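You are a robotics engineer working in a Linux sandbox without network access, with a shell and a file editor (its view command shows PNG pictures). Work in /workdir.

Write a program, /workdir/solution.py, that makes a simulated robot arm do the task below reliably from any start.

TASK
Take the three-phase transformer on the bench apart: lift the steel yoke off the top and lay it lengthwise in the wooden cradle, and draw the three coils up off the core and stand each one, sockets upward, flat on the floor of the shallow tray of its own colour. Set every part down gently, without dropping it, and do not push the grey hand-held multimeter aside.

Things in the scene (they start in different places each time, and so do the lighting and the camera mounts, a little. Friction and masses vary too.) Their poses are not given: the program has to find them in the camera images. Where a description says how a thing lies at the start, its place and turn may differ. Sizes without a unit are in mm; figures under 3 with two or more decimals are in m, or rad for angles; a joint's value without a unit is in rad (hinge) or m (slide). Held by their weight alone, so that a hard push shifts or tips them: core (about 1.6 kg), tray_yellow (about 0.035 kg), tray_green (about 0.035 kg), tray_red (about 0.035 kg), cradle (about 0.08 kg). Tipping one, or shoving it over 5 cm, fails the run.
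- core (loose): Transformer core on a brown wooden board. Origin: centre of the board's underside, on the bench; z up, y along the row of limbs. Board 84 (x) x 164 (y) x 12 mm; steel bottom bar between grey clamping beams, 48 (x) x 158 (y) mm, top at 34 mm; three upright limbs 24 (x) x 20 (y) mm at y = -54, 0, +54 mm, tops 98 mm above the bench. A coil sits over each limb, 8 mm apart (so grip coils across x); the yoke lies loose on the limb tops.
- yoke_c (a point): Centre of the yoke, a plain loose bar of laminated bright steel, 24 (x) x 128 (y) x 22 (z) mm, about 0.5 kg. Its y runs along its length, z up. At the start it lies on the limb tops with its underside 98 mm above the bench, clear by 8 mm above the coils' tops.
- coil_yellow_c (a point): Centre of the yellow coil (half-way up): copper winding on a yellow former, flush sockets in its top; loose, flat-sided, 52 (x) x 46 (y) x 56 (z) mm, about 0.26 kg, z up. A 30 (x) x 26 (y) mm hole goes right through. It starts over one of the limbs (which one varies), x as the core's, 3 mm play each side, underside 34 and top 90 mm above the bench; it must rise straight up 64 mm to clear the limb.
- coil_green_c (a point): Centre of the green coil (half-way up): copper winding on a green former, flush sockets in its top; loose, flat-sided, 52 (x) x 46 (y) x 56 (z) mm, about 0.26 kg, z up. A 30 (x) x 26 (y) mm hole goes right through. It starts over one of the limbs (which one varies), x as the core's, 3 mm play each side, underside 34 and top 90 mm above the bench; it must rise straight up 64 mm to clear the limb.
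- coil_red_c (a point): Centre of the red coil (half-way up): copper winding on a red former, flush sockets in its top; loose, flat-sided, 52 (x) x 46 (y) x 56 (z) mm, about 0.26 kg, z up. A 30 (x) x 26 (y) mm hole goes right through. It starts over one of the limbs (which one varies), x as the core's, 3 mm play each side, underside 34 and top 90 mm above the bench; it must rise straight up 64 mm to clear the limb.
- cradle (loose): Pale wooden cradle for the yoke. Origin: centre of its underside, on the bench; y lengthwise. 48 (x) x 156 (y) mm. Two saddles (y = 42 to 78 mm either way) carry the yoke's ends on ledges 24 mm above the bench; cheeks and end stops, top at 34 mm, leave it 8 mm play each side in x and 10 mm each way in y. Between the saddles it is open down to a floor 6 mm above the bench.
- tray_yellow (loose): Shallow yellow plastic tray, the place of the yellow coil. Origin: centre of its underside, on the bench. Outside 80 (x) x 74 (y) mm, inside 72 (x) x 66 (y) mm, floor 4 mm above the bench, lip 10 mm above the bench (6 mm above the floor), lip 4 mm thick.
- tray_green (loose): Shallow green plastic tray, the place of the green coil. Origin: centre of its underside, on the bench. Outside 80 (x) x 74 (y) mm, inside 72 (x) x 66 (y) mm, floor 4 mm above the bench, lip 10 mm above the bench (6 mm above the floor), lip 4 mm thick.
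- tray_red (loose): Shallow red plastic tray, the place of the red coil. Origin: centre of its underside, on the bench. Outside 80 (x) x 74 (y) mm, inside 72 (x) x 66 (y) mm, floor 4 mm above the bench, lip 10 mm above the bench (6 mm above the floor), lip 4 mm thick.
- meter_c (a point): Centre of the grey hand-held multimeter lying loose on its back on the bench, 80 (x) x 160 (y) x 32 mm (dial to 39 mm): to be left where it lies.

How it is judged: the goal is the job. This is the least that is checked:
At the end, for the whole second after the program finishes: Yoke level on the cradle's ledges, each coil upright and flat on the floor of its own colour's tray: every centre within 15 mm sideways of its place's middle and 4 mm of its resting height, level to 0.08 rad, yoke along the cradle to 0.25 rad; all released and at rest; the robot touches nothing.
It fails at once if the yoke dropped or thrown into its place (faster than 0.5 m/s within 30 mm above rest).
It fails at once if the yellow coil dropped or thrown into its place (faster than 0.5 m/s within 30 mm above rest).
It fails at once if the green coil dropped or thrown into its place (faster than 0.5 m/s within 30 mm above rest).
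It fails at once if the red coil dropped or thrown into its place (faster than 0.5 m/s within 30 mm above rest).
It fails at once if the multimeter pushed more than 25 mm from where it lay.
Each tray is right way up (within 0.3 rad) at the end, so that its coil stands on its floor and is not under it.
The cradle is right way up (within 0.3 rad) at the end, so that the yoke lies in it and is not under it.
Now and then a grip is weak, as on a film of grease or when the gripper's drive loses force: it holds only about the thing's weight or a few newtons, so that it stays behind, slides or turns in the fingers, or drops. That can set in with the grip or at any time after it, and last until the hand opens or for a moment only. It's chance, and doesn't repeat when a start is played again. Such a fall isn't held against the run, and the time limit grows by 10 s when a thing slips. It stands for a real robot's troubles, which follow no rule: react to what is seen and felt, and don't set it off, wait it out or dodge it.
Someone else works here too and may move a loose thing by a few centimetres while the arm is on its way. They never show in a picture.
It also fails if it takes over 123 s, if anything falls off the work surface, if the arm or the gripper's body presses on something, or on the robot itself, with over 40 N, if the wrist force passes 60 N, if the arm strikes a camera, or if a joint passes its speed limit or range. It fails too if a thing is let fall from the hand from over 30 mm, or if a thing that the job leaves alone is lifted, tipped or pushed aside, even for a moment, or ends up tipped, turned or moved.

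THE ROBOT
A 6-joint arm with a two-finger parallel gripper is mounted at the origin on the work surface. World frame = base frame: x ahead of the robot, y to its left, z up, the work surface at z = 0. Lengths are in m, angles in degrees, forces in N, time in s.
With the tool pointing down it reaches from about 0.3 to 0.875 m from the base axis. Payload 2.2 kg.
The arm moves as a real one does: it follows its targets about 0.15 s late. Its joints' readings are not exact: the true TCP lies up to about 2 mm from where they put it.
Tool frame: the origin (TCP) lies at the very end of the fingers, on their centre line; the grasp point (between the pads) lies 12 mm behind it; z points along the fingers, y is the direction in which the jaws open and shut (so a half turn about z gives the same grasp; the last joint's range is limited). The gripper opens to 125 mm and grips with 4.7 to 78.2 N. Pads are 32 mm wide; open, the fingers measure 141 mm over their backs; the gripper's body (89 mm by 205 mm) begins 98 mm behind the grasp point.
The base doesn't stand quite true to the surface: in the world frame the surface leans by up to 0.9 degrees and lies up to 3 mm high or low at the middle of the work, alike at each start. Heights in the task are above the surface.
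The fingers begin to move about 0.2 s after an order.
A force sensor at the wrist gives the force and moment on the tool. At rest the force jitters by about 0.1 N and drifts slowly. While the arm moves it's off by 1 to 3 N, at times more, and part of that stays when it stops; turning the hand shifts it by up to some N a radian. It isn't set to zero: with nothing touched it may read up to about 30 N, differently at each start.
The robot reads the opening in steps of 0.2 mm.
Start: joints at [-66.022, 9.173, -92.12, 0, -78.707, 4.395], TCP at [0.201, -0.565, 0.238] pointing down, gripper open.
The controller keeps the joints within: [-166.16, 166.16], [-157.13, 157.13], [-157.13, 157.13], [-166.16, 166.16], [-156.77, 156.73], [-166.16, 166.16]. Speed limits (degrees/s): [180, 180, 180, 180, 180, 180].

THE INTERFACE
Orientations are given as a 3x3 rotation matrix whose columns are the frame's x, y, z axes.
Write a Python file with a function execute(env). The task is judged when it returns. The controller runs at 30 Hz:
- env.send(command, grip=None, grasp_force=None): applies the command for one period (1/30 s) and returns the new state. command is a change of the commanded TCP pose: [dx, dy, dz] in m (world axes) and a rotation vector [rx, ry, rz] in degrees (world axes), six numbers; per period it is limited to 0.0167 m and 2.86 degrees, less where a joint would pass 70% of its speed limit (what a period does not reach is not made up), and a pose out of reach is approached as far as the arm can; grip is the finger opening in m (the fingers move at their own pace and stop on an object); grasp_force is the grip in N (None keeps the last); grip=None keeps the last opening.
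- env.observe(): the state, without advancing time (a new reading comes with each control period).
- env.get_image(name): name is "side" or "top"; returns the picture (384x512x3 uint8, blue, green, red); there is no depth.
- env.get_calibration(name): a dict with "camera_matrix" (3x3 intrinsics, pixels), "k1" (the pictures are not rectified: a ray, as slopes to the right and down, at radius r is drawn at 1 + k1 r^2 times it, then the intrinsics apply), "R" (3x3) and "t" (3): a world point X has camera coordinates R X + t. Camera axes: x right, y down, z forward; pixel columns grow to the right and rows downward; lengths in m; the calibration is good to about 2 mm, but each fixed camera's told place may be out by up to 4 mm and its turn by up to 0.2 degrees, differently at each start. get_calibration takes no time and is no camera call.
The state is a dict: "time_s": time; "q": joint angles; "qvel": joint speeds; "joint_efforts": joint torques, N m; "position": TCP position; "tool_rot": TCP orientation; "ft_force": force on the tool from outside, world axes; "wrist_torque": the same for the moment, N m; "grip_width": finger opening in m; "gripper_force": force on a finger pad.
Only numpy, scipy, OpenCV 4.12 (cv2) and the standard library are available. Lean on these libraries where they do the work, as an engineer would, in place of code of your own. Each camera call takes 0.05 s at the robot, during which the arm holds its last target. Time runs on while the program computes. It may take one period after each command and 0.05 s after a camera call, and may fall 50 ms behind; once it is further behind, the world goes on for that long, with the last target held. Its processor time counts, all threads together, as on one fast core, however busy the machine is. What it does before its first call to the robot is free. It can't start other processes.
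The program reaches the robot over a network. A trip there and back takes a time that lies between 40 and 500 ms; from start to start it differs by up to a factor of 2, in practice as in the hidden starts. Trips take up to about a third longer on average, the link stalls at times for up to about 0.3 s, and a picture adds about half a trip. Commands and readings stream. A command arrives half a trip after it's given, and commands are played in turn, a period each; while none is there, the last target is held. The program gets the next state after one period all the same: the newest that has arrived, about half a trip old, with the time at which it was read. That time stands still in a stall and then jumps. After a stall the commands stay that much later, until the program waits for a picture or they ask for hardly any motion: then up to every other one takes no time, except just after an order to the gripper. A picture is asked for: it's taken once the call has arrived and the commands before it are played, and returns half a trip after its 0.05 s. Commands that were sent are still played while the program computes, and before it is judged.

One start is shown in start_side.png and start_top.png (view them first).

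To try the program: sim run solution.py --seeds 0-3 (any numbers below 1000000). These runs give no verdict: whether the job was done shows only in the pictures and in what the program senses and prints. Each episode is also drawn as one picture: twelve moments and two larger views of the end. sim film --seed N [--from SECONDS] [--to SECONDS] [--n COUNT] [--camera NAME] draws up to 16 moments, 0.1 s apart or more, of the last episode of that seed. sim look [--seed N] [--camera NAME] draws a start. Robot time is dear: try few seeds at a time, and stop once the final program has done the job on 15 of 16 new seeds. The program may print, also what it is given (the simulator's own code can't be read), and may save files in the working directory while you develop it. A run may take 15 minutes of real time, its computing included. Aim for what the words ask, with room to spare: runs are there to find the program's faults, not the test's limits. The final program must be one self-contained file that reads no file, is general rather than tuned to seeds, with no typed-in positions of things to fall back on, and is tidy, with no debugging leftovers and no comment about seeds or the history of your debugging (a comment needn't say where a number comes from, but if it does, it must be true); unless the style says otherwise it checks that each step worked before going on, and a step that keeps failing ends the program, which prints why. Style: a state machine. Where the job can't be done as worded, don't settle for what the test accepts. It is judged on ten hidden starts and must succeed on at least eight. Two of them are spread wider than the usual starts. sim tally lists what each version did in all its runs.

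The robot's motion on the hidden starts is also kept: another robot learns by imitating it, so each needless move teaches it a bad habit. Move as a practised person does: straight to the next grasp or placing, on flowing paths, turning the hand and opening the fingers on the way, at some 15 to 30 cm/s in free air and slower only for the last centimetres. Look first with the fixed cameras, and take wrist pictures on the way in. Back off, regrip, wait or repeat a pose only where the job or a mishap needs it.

View /workdir/start_side.png

View /workdir/start_top.png

```bash
cd /workdir; ls -la; sim --help; nproc; python3 -c "import cv2,scipy,numpy;print(cv2.__version__,scipy.__version__,numpy.__version__)"
```

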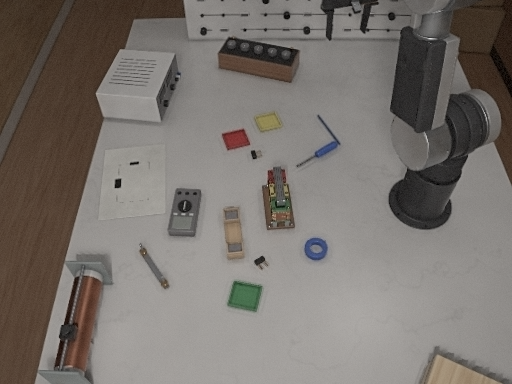

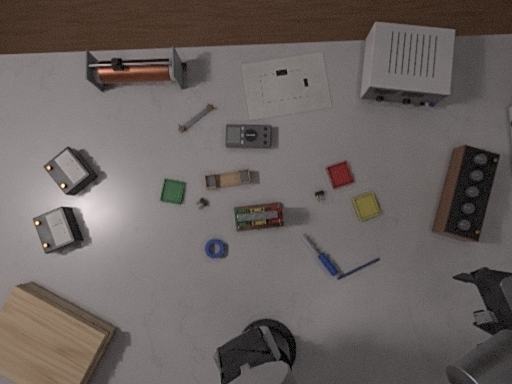

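```text
total 536
drwxr-xr-x  3 agent agent   4096 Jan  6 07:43 .
drwxr-xr-x 23 root  root    4096 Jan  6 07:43 ..
drwxr-xr-x  2 agent agent   4096 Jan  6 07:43 pics
-rw-r--r--  1 agent agent 259458 Jan  1  1970 start_side.png
-rw-r--r--  1 agent agent 272952 Jan  1  1970 start_top.png
usage: sim [-h] {run,look,film,tally} ...

positional arguments:
  {run,look,film,tally}

options:
  -h, --help            show this help message and exit
4
4.12.0 1.16.1 2.3.5
```

```bash
cd /workdir; for c in run look film tally; do sim $c --help; done; ls pics; python3 -c "
import cv2
for n,(x,y) in (('top',(150,110)),('side',(150,100))):
    im=cv2.imread(f'start_{n}.png'); cv2.imwrite(f'/tmp/z_{n}.png',cv2.resize(im[y:y+220,x:x+250],None,fx=5,fy=5,interpolation=cv2.INTER_CUBIC))
"
```

View /tmp/z_top.png

View /tmp/z_side.png

```text
usage: sim run [-h] [--seeds SEEDS] [--film] program

positional arguments:
  program

options:
  -h, --help     show this help message and exit
  --seeds SEEDS
  --film
usage: sim look [-h] [--seed SEED] [--camera CAMERA]

options:
  -h, --help       show this help message and exit
  --seed SEED
  --camera CAMERA
usage: sim film [-h] [--seed SEED] [--from START] [--to STOP] [--n N]
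                [--camera CAMERA]

options:
  -h, --help       show this help message and exit
  --seed SEED
  --from START
  --to STOP
  --n N
  --camera CAMERA
usage: sim tally [-h] [program]

positional arguments:
  program

options:
  -h, --help  show this help message and exit
```

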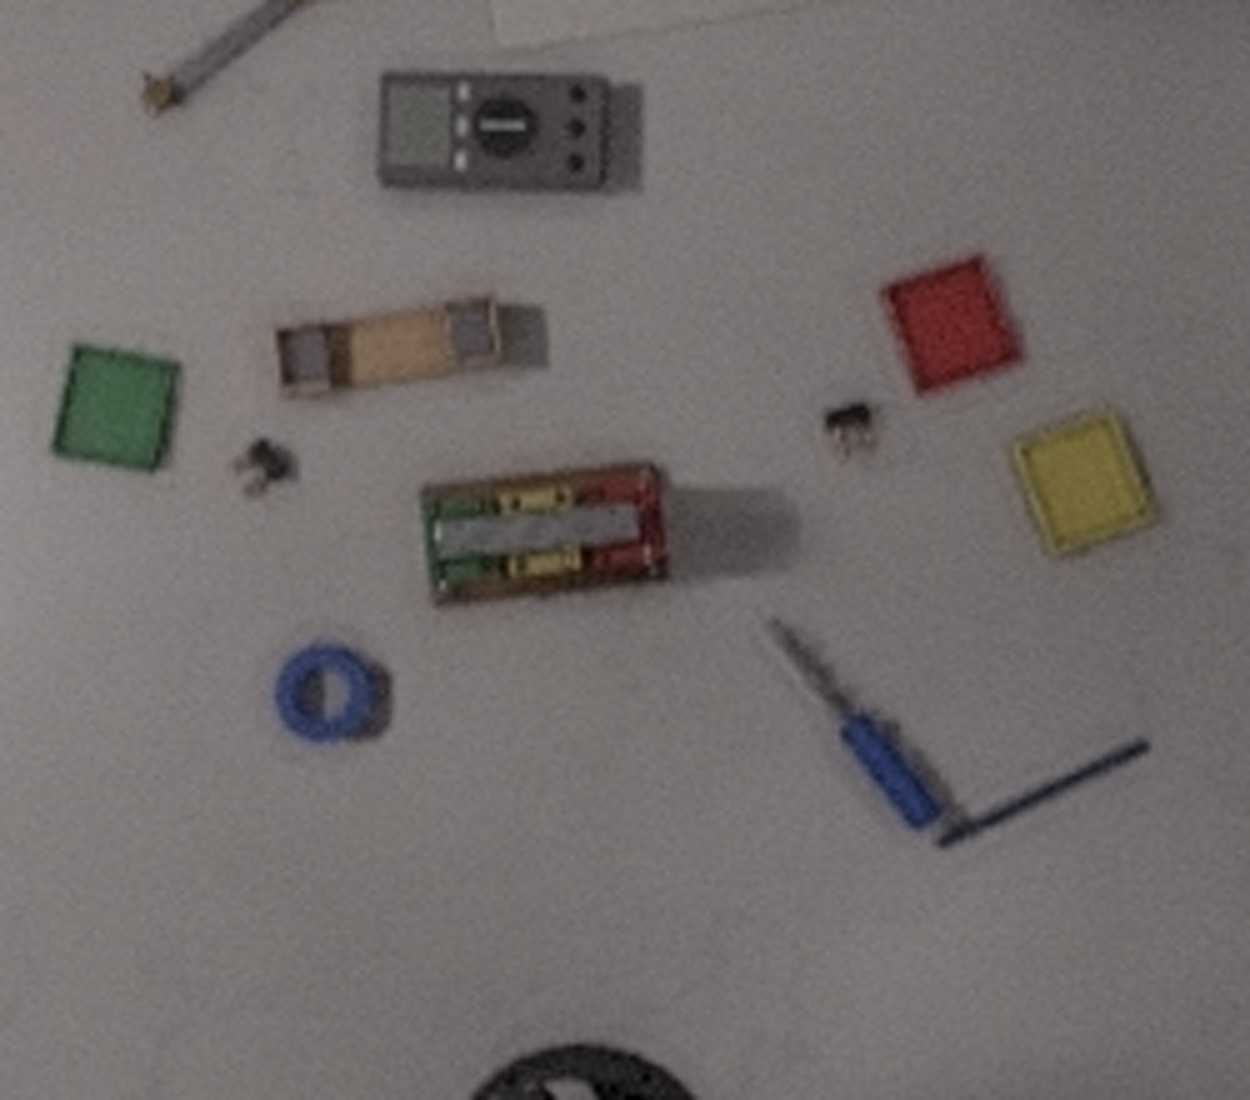

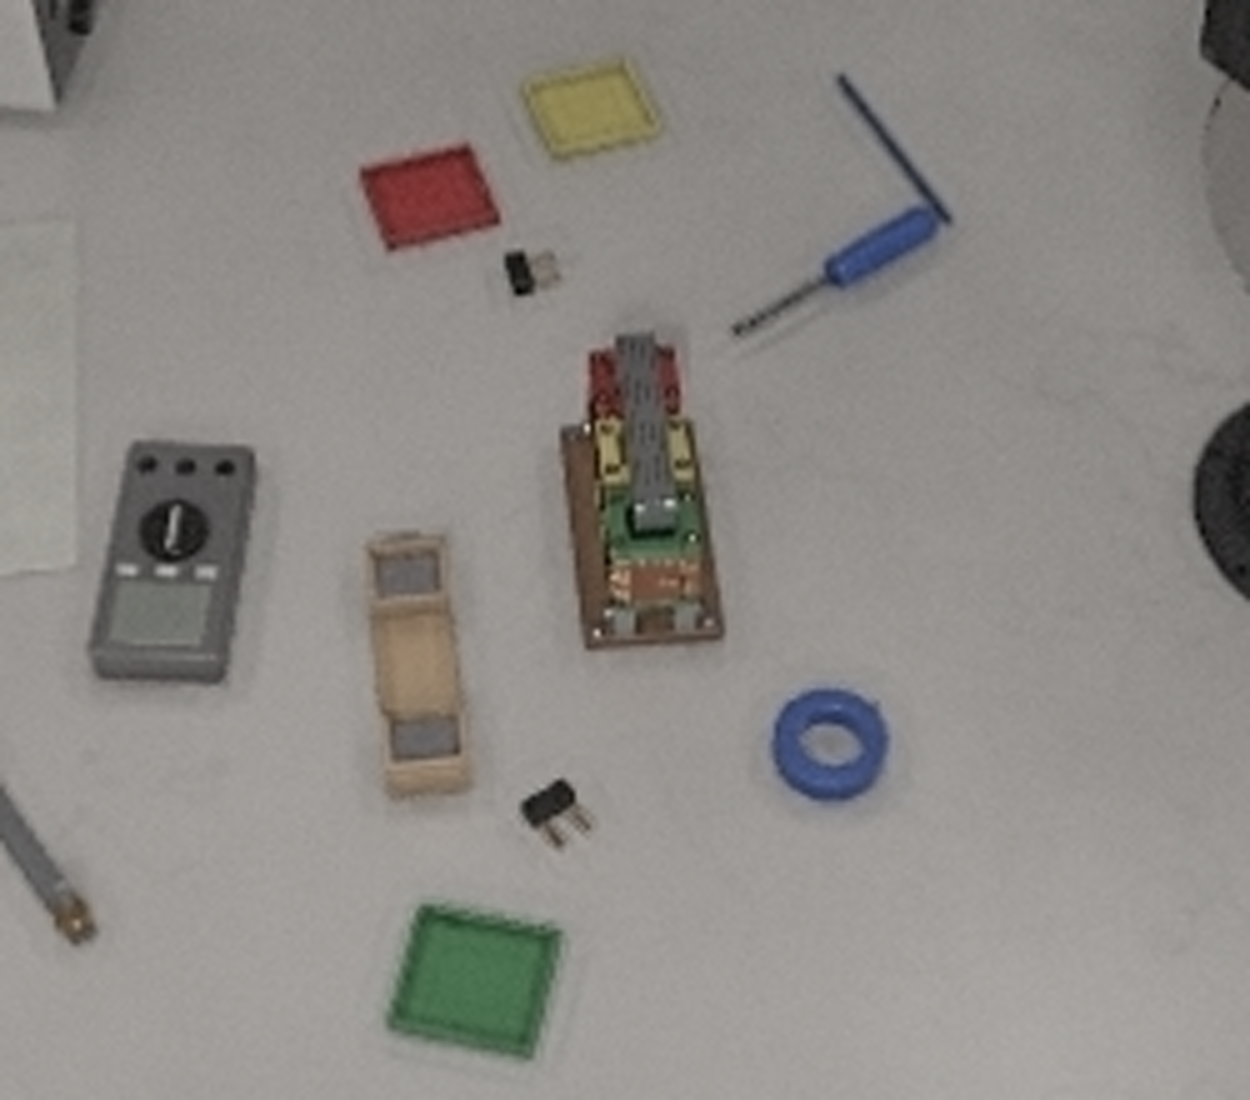

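```bash
cd /workdir; for s in 0 1 2; do sim look --seed $s; done; sim look --seed 3 --camera top; ls -la pics; python3 -c "
import cv2,glob
for f in glob.glob('pics/*'): print(f,cv2.imread(f).shape)"
```

```text
picture: /workdir/pics/look_1.png
picture: /workdir/pics/look_2.png
picture: /workdir/pics/look_3.png
picture: /workdir/pics/look_4.png
total 1052
drwxr-xr-x 2 agent agent   4096 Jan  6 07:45 .
drwxr-xr-x 3 agent agent   4096 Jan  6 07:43 ..
-rw-r--r-- 1 agent agent 265231 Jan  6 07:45 look_1.png
-rw-r--r-- 1 agent agent 268803 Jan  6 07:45 look_2.png
-rw-r--r-- 1 agent agent 262109 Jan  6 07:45 look_3.png
-rw-r--r-- 1 agent agent 269570 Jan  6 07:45 look_4.png
pics/look_4.png (384, 512, 3)
pics/look_3.png (384, 512, 3)
pics/look_1.png (384, 512, 3)
pics/look_2.png (384, 512, 3)
```

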